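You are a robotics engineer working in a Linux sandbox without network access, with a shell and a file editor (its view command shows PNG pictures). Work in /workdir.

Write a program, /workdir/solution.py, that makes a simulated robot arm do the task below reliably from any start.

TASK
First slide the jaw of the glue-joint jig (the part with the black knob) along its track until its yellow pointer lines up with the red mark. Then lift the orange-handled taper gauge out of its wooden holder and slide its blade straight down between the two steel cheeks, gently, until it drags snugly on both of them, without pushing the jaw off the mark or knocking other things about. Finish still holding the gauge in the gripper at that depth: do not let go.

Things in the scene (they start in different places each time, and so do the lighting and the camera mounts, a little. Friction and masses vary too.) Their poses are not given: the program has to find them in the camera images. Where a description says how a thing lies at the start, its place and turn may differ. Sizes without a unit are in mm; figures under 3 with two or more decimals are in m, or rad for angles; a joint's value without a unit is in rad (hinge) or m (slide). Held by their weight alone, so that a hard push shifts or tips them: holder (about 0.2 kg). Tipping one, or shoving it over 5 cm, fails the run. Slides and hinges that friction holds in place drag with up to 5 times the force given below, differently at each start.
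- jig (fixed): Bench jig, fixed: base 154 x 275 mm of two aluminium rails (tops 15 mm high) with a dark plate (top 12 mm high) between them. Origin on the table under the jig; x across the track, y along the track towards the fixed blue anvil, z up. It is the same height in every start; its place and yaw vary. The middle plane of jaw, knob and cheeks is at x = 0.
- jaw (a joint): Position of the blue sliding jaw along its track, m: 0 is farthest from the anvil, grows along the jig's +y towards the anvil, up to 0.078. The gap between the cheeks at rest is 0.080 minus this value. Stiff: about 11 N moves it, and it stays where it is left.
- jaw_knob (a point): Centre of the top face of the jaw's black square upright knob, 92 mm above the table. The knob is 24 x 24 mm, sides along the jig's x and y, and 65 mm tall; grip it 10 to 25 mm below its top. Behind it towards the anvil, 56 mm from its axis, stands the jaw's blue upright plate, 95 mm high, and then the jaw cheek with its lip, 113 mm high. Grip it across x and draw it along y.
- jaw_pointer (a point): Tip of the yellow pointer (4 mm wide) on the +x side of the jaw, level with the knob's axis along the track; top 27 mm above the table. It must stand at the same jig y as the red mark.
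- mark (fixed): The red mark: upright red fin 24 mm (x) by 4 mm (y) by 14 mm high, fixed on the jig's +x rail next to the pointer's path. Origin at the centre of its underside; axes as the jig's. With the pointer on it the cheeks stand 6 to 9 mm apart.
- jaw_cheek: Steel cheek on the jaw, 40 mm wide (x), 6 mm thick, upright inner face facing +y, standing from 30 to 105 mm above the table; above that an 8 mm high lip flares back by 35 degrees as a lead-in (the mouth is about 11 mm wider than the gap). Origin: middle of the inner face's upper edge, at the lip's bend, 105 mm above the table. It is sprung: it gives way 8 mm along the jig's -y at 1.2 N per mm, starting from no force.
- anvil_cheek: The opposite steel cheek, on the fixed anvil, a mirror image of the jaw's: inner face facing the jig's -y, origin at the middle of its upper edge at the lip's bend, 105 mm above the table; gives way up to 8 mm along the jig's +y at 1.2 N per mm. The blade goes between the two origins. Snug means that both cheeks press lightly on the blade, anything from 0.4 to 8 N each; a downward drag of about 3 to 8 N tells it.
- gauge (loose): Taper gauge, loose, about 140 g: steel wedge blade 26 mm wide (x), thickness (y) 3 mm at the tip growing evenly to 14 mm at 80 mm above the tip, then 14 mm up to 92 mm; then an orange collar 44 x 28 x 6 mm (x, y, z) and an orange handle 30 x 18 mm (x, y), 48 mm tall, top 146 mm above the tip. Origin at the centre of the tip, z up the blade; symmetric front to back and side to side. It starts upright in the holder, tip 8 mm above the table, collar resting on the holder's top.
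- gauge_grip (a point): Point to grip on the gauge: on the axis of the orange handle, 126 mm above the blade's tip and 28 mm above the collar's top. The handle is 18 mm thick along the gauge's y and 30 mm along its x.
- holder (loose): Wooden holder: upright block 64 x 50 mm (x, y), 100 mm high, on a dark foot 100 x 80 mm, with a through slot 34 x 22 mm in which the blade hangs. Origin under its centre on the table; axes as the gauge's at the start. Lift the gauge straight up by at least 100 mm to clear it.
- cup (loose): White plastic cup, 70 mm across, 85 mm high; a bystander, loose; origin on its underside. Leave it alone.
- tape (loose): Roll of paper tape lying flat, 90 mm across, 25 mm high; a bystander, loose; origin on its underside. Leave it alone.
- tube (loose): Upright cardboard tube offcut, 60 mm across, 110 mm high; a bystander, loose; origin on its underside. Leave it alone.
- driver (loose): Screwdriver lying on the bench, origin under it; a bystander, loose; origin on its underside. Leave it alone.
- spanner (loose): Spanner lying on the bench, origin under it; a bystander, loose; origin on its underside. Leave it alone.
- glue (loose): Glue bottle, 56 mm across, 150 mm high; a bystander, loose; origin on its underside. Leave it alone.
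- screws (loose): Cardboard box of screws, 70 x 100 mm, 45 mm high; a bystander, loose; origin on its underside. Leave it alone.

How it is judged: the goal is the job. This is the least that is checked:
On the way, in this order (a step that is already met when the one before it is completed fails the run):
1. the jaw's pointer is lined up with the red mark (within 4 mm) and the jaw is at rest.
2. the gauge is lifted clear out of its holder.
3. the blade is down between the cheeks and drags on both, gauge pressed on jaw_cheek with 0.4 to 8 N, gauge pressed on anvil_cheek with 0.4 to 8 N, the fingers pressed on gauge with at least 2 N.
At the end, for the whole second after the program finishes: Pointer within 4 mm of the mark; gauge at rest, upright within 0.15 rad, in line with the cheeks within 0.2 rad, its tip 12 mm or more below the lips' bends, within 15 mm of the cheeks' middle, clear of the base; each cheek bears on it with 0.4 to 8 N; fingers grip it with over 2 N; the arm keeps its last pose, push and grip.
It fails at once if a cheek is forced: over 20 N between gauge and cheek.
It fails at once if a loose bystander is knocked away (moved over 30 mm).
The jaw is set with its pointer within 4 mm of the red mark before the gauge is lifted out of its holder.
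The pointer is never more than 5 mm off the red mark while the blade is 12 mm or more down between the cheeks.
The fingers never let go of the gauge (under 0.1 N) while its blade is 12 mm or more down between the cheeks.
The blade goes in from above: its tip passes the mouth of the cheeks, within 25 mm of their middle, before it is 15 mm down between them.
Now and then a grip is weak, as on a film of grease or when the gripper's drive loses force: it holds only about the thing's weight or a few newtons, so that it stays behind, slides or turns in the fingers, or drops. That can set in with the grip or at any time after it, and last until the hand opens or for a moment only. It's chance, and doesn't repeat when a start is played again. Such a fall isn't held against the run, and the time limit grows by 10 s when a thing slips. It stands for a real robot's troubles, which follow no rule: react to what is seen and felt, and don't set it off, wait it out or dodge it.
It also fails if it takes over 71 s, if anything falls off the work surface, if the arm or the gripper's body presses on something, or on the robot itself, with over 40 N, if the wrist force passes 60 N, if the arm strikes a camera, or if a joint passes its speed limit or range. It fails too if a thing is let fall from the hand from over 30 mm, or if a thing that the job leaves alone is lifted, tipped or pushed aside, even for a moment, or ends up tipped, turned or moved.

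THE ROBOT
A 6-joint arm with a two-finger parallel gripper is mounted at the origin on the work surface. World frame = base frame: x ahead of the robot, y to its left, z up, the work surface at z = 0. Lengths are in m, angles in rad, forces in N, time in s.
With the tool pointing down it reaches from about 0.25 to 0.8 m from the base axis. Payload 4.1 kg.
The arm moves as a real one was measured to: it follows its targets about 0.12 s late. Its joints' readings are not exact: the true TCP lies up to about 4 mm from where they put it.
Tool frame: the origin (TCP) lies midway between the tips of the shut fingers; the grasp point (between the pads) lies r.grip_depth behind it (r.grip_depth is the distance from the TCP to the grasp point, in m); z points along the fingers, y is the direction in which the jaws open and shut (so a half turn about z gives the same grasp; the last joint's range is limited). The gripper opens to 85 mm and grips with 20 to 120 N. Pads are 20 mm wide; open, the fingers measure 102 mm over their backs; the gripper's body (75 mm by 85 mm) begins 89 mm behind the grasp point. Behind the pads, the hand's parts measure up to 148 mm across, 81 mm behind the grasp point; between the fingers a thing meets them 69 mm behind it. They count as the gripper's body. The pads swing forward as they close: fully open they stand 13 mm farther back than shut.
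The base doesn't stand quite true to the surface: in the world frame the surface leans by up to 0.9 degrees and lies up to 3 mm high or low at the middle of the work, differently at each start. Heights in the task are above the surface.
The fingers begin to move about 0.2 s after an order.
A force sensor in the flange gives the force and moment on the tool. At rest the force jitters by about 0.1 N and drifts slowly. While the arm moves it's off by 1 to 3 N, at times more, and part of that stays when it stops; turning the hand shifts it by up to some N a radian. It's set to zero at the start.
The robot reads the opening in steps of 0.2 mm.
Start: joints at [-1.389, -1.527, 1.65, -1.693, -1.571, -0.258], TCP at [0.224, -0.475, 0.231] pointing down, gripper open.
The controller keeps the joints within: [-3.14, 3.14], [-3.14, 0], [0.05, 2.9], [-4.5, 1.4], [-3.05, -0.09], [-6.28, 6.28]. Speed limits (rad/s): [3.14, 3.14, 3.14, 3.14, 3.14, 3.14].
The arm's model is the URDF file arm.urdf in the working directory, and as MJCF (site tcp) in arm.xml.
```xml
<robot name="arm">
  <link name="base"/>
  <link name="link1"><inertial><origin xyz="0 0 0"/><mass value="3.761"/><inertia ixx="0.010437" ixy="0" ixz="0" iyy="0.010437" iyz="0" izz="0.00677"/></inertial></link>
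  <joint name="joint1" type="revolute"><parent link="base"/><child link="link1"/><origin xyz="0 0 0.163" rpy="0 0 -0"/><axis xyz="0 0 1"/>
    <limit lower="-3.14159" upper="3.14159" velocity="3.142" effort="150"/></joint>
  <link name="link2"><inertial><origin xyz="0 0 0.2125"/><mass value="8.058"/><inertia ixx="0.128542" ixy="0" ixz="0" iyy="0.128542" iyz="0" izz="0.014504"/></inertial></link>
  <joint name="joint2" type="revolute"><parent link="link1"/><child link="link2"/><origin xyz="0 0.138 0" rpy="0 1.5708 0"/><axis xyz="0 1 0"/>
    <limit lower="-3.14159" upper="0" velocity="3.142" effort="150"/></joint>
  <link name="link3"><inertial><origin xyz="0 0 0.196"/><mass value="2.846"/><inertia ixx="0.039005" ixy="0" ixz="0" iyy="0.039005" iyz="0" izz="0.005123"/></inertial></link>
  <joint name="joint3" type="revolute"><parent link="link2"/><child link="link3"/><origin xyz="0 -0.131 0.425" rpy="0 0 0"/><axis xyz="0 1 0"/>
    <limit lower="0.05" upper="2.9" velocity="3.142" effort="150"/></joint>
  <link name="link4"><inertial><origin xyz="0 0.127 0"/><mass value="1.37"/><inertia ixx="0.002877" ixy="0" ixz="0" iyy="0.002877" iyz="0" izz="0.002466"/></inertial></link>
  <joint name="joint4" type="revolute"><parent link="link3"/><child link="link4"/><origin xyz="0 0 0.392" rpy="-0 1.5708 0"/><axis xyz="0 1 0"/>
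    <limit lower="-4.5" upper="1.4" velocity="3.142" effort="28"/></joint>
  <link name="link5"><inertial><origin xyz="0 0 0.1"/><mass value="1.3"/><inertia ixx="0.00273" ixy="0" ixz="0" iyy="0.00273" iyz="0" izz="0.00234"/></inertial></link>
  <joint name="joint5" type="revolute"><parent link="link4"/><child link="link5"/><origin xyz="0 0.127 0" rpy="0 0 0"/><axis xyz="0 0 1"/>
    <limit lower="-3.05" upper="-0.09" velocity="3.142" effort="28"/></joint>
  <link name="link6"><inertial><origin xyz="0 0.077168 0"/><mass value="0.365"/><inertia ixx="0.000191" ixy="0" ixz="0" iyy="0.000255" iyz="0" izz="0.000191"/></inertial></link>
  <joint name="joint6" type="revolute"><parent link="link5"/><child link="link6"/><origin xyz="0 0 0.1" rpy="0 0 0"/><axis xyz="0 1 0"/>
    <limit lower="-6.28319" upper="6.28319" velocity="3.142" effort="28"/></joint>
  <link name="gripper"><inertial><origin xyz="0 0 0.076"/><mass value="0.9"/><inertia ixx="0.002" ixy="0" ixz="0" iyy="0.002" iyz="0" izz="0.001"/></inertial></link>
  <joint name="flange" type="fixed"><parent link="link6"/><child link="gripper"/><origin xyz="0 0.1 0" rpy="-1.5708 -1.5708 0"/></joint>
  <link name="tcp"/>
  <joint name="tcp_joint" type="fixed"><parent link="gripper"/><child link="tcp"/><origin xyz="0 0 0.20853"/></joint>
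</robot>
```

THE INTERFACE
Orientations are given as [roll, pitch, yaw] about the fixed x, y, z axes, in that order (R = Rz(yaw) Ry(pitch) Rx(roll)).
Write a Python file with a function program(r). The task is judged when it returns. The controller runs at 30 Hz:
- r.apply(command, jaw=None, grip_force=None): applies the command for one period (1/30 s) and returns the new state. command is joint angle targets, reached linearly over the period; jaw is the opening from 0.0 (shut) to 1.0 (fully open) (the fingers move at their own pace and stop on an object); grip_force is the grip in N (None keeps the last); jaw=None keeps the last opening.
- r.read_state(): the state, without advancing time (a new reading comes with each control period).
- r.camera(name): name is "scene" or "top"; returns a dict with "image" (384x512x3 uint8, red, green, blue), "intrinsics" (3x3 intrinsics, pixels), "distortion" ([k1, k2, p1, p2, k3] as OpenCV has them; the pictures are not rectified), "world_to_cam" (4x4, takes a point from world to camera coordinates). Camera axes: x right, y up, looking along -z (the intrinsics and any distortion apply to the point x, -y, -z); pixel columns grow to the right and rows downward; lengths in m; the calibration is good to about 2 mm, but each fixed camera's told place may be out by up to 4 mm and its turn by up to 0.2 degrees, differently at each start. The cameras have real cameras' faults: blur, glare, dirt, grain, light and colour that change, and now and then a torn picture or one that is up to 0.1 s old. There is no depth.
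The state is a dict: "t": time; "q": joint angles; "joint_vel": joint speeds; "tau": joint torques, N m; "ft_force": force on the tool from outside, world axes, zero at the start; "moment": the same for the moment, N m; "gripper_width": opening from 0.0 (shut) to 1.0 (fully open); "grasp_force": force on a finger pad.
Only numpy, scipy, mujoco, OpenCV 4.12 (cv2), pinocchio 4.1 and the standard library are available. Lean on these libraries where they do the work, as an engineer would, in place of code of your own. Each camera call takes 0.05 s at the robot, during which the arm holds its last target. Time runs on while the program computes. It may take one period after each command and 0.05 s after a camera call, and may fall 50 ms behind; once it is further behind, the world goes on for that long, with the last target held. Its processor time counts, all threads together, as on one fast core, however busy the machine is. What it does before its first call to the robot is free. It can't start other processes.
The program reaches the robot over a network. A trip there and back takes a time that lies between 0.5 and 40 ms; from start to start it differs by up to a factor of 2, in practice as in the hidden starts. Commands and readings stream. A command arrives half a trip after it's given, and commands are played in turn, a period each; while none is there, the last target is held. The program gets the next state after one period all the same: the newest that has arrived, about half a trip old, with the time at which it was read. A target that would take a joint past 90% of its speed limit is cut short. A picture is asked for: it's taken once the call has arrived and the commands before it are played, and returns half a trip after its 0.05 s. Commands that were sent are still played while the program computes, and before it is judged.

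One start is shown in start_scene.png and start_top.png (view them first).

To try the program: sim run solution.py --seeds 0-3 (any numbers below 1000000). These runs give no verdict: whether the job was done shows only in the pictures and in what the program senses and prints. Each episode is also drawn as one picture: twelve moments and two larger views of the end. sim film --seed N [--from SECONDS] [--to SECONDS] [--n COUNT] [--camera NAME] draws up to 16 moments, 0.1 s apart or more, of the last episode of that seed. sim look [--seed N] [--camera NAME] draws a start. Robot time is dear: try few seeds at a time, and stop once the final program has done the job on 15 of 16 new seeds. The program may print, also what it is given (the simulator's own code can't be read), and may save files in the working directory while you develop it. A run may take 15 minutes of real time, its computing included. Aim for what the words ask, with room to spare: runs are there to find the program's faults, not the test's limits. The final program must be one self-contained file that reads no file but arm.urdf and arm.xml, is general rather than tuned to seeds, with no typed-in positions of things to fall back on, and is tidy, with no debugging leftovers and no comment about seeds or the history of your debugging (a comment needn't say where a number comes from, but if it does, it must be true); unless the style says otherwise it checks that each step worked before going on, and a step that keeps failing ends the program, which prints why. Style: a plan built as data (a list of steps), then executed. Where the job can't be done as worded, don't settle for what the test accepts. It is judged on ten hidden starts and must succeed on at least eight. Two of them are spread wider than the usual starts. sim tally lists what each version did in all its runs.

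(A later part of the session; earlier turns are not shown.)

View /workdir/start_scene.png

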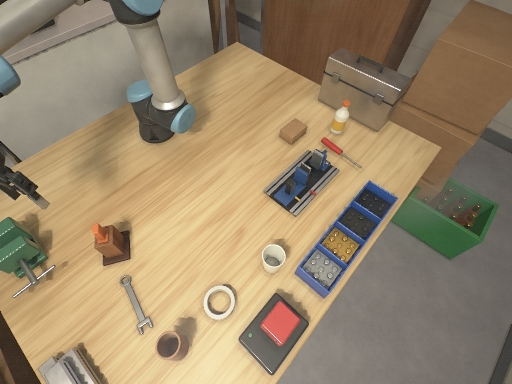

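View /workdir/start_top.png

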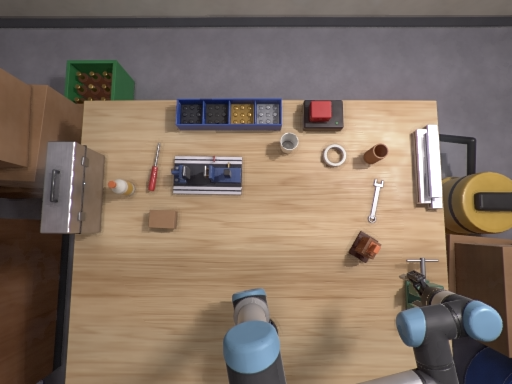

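```bash
cd /workdir; cat > dev/common.py <<'E'
import pickle,cv2,numpy as np
np.set_printoptions(precision=4,suppress=True,linewidth=180)
def load(i): return pickle.load(open(f'/workdir/data/s{i}.pkl','rb'))
def med(d,n): return np.median(np.stack([c['image'] for c in d[n]]),0).astype(np.float32)
def proj(c,P):
    T=c['world_to_cam']; p=(P@T[:3,:3].T+T[:3,3])*[1,-1,-1]
    return cv2.projectPoints(p.reshape(-1,1,3),np.zeros(3),np.zeros(3),c['intrinsics'],np.array(c['distortion']))[0].reshape(P.shape[:-1]+(2,))
E
cat > /tmp/a.py <<'E'
import sys; sys.path.insert(0,'/workdir/dev')
from common import *
jig={1:(236,170),7:(231,212),15:(236,178),19:(203,212),12:(191,188),22:(239,206)}
hol={1:(329,222),7:(339,221),15:(308,231),19:(348,232),12:(310,186),22:(332,182)}
for name,tab,z,h in(('jig',jig,0.02,44),('hol',hol,0.05,26)):
  for n in ('top','scene'):
    out=[]
    for i,(u,v) in tab.items():
        d=load(i);c=d['top'][0];T=np.linalg.inv(c['world_to_cam'])
        xy=cv2.undistortPoints(np.array([[[u,v]]],float),c['intrinsics'],np.array(c['distortion']))[0,0]
        r=T[:3,:3]@[xy[0],-xy[1],-1];P=T[:3,3]+r*(z-T[2,3])/r[2]
        uu,vv=proj(d[n][0],P).astype(int)
        out.append(cv2.resize(med(d,n)[vv-h:vv+h,uu-h:uu+h,::-1],(660,660),interpolation=cv2.INTER_CUBIC))
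    cv2.imwrite(f'/tmp/{name}_{n}.png',np.vstack([np.hstack(out[:3]),np.hstack(out[3:])]))
E
python /tmp/a.py
```

View /tmp/jig_top.png

View /tmp/jig_scene.png

View /tmp/hol_scene.png

View /tmp/hol_top.png

```text
[ WARN:0@0.341] global loadsave.cpp:1063 imwrite_ Unsupported depth image for selected encoder is fallbacked to CV_8U.
```

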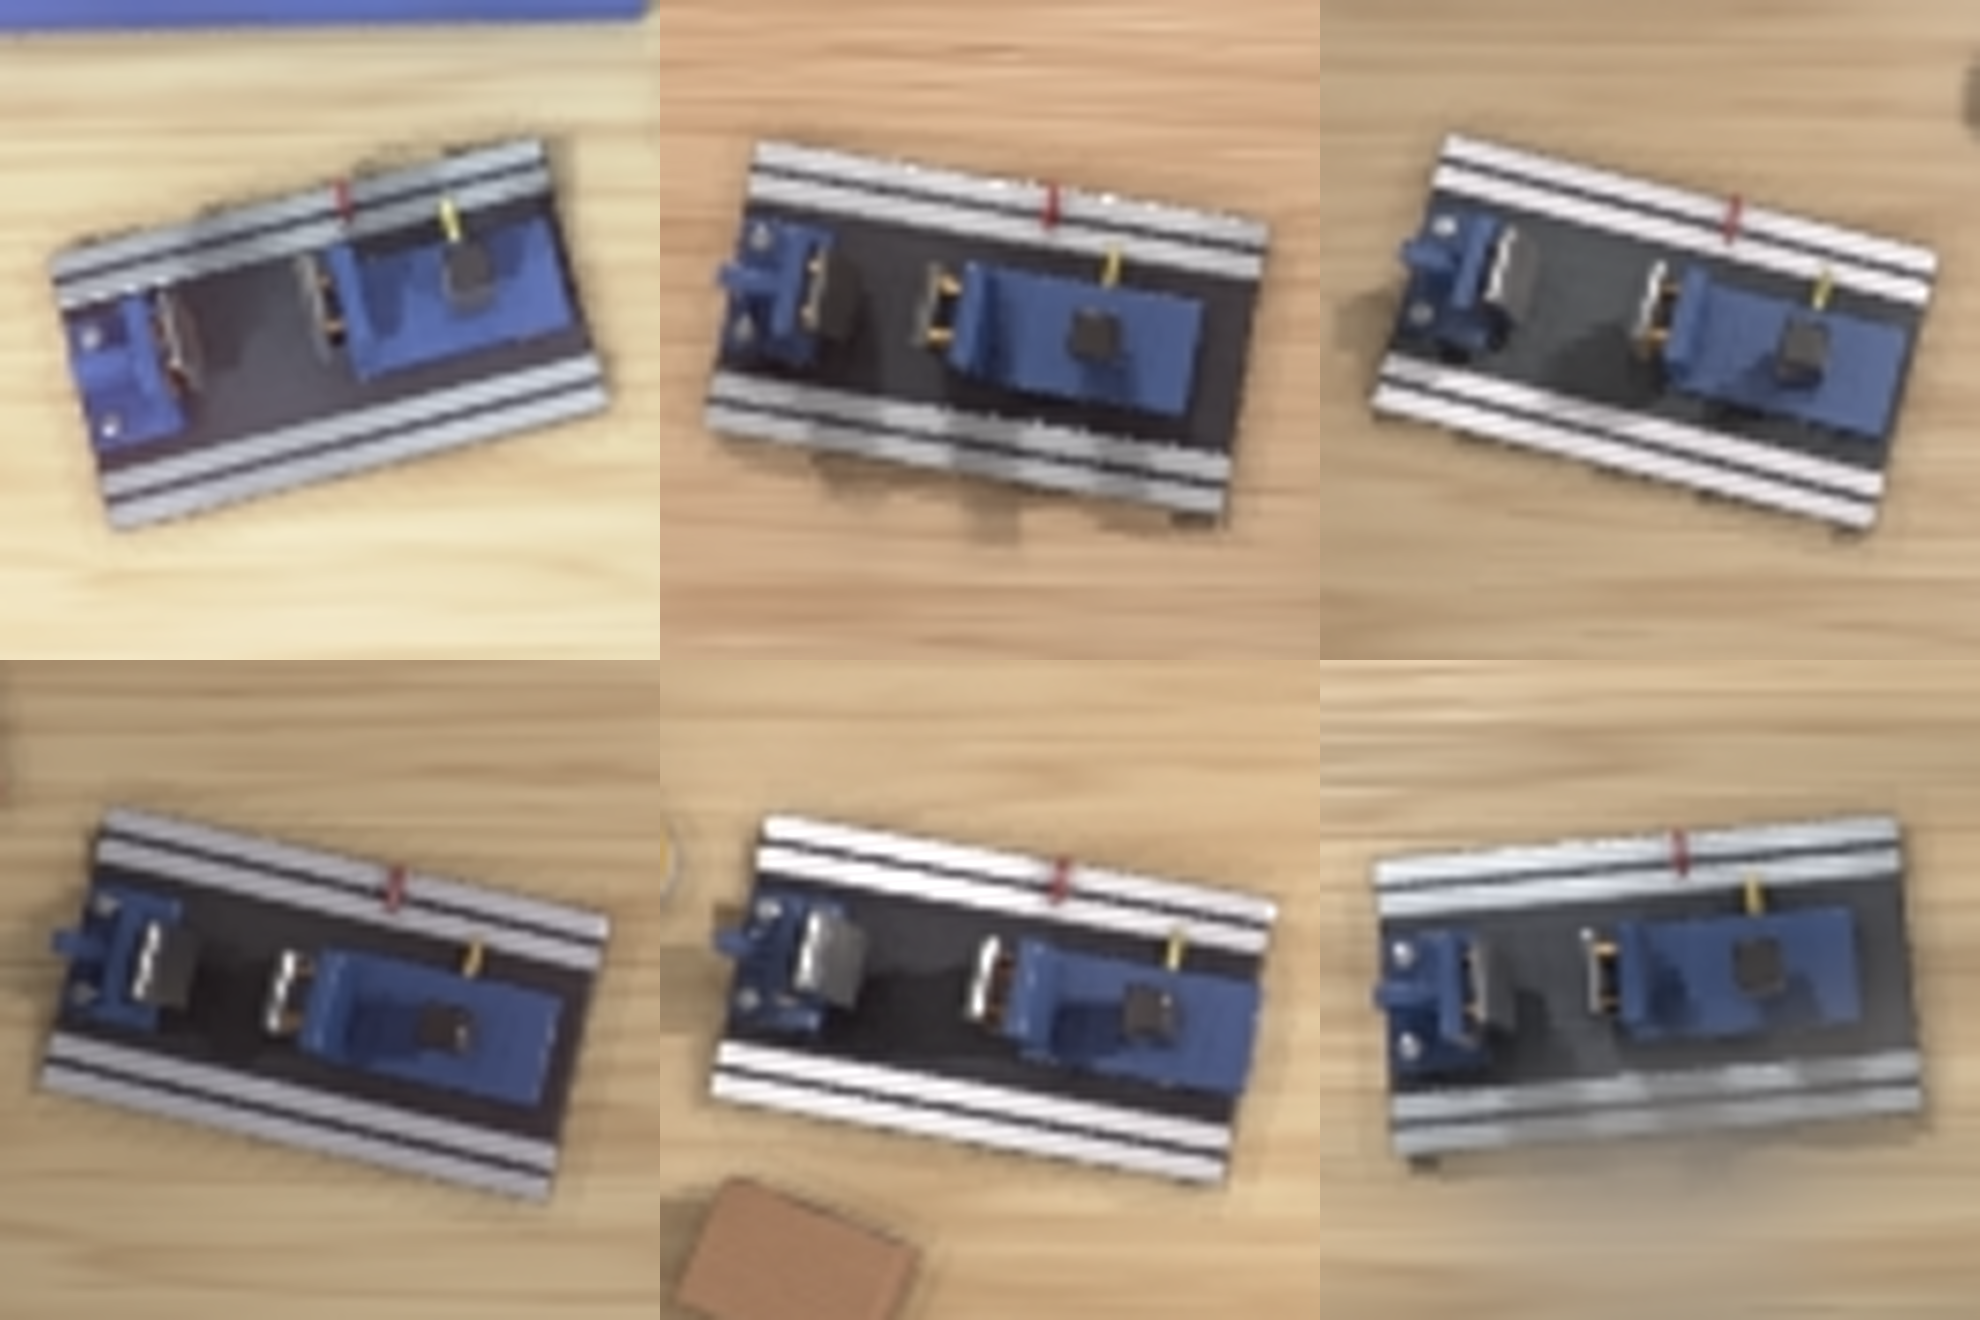

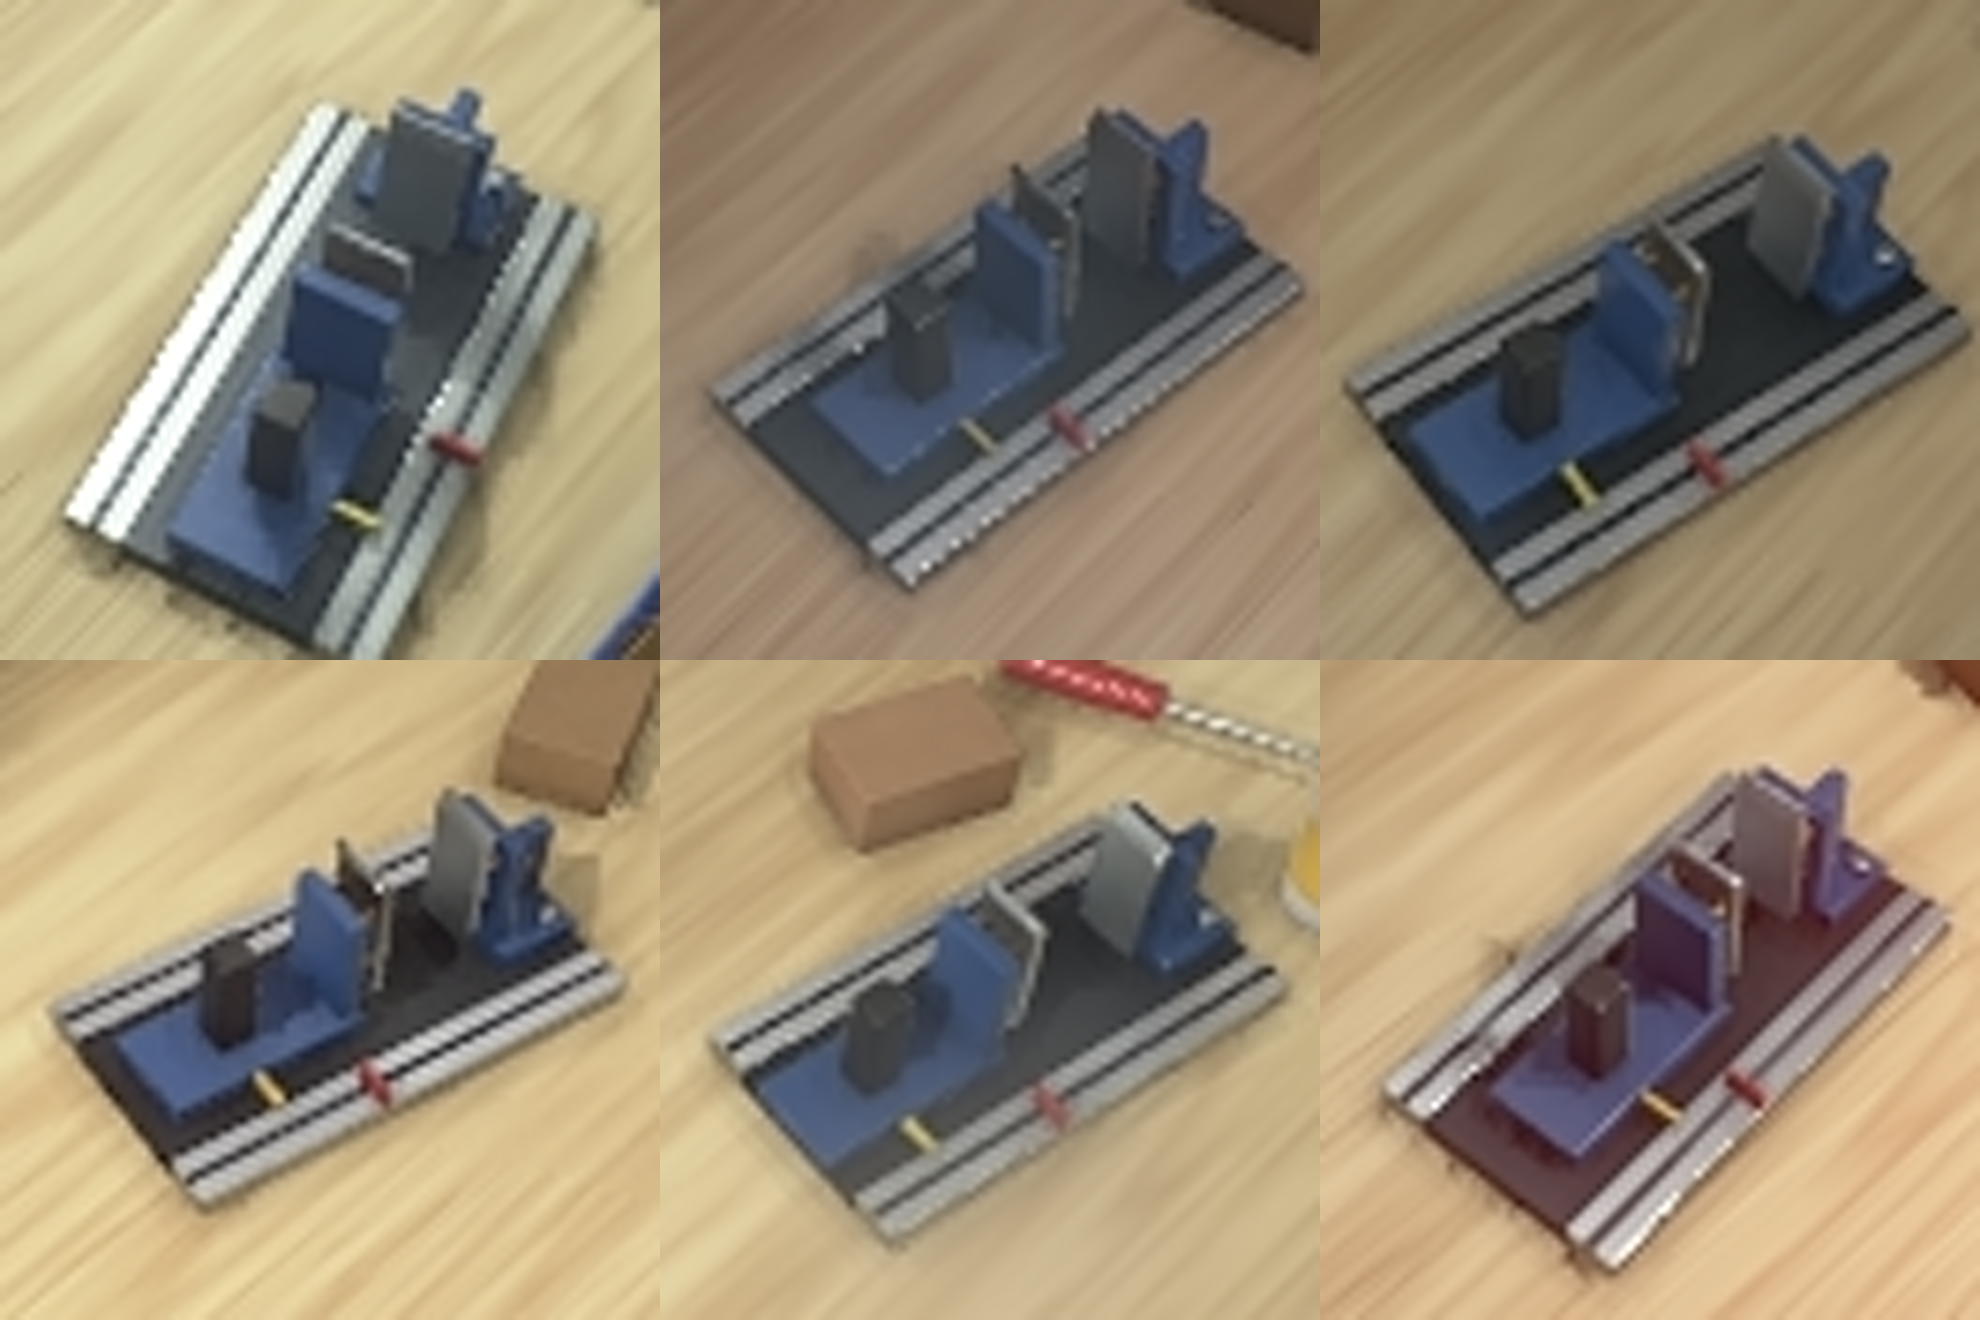

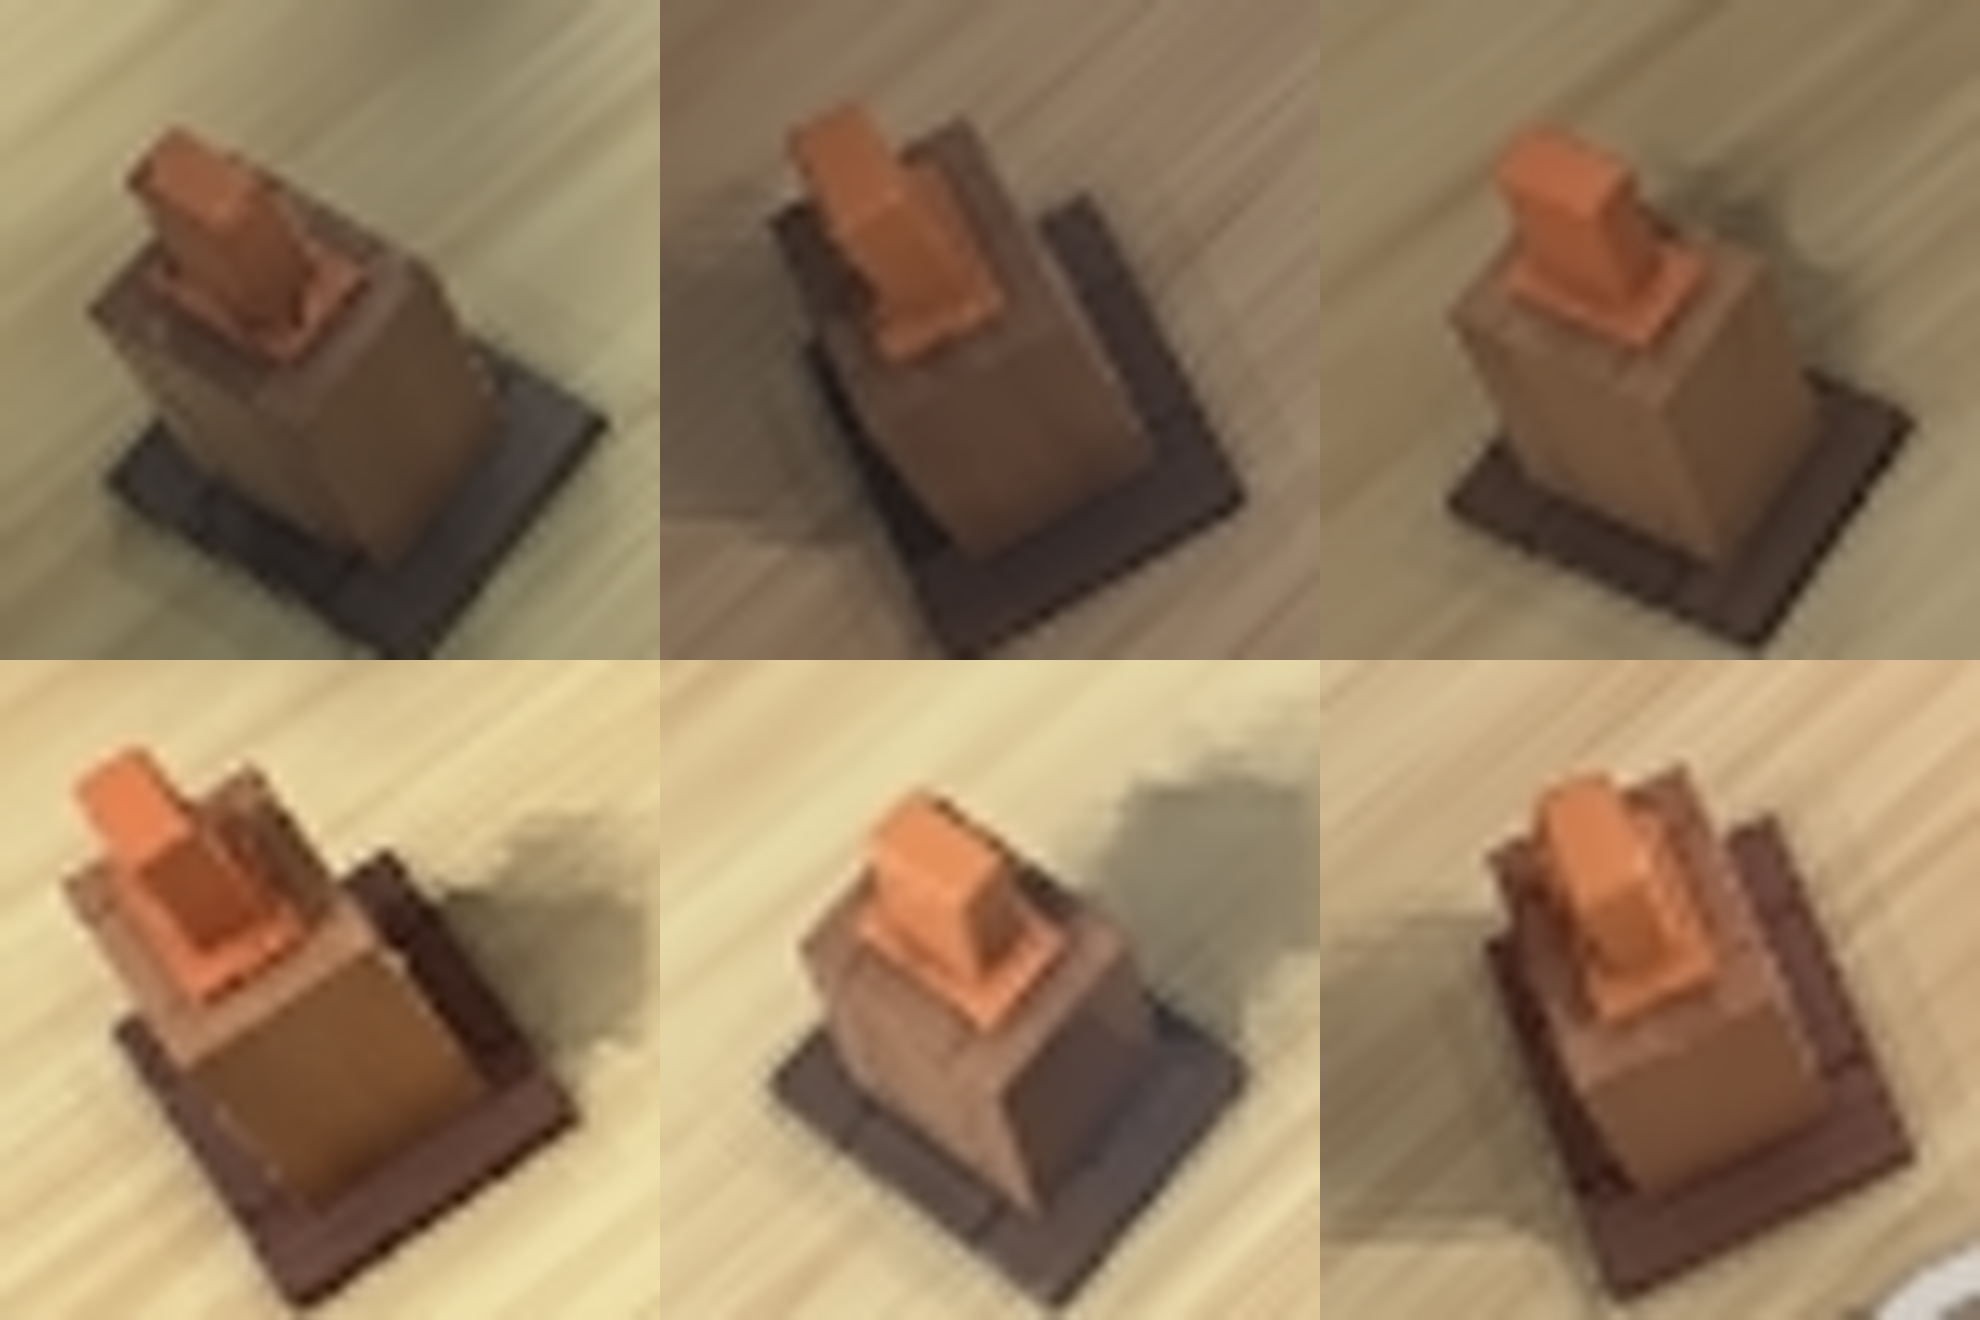

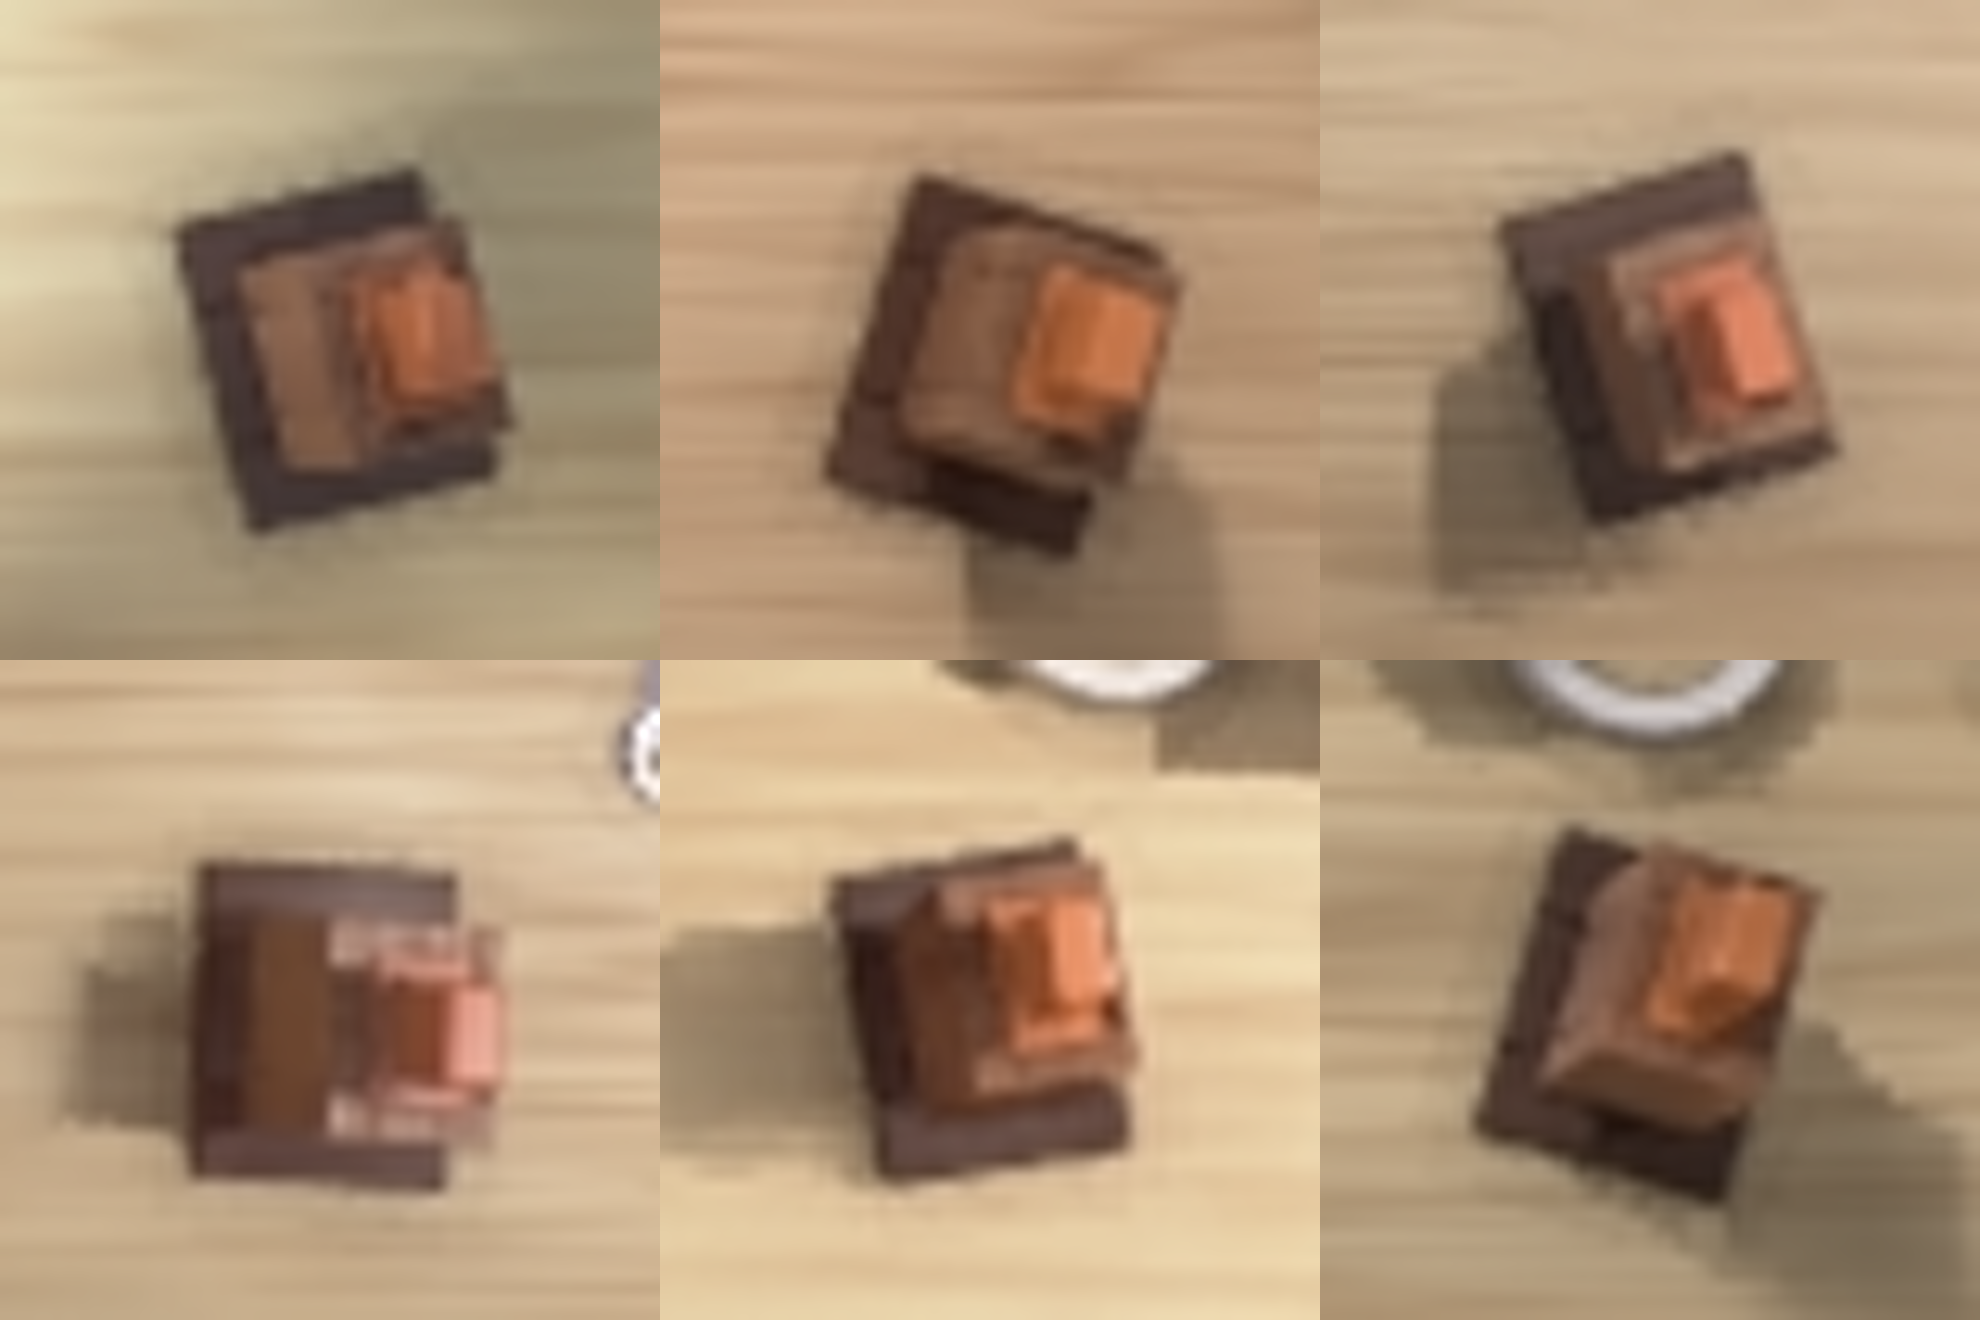

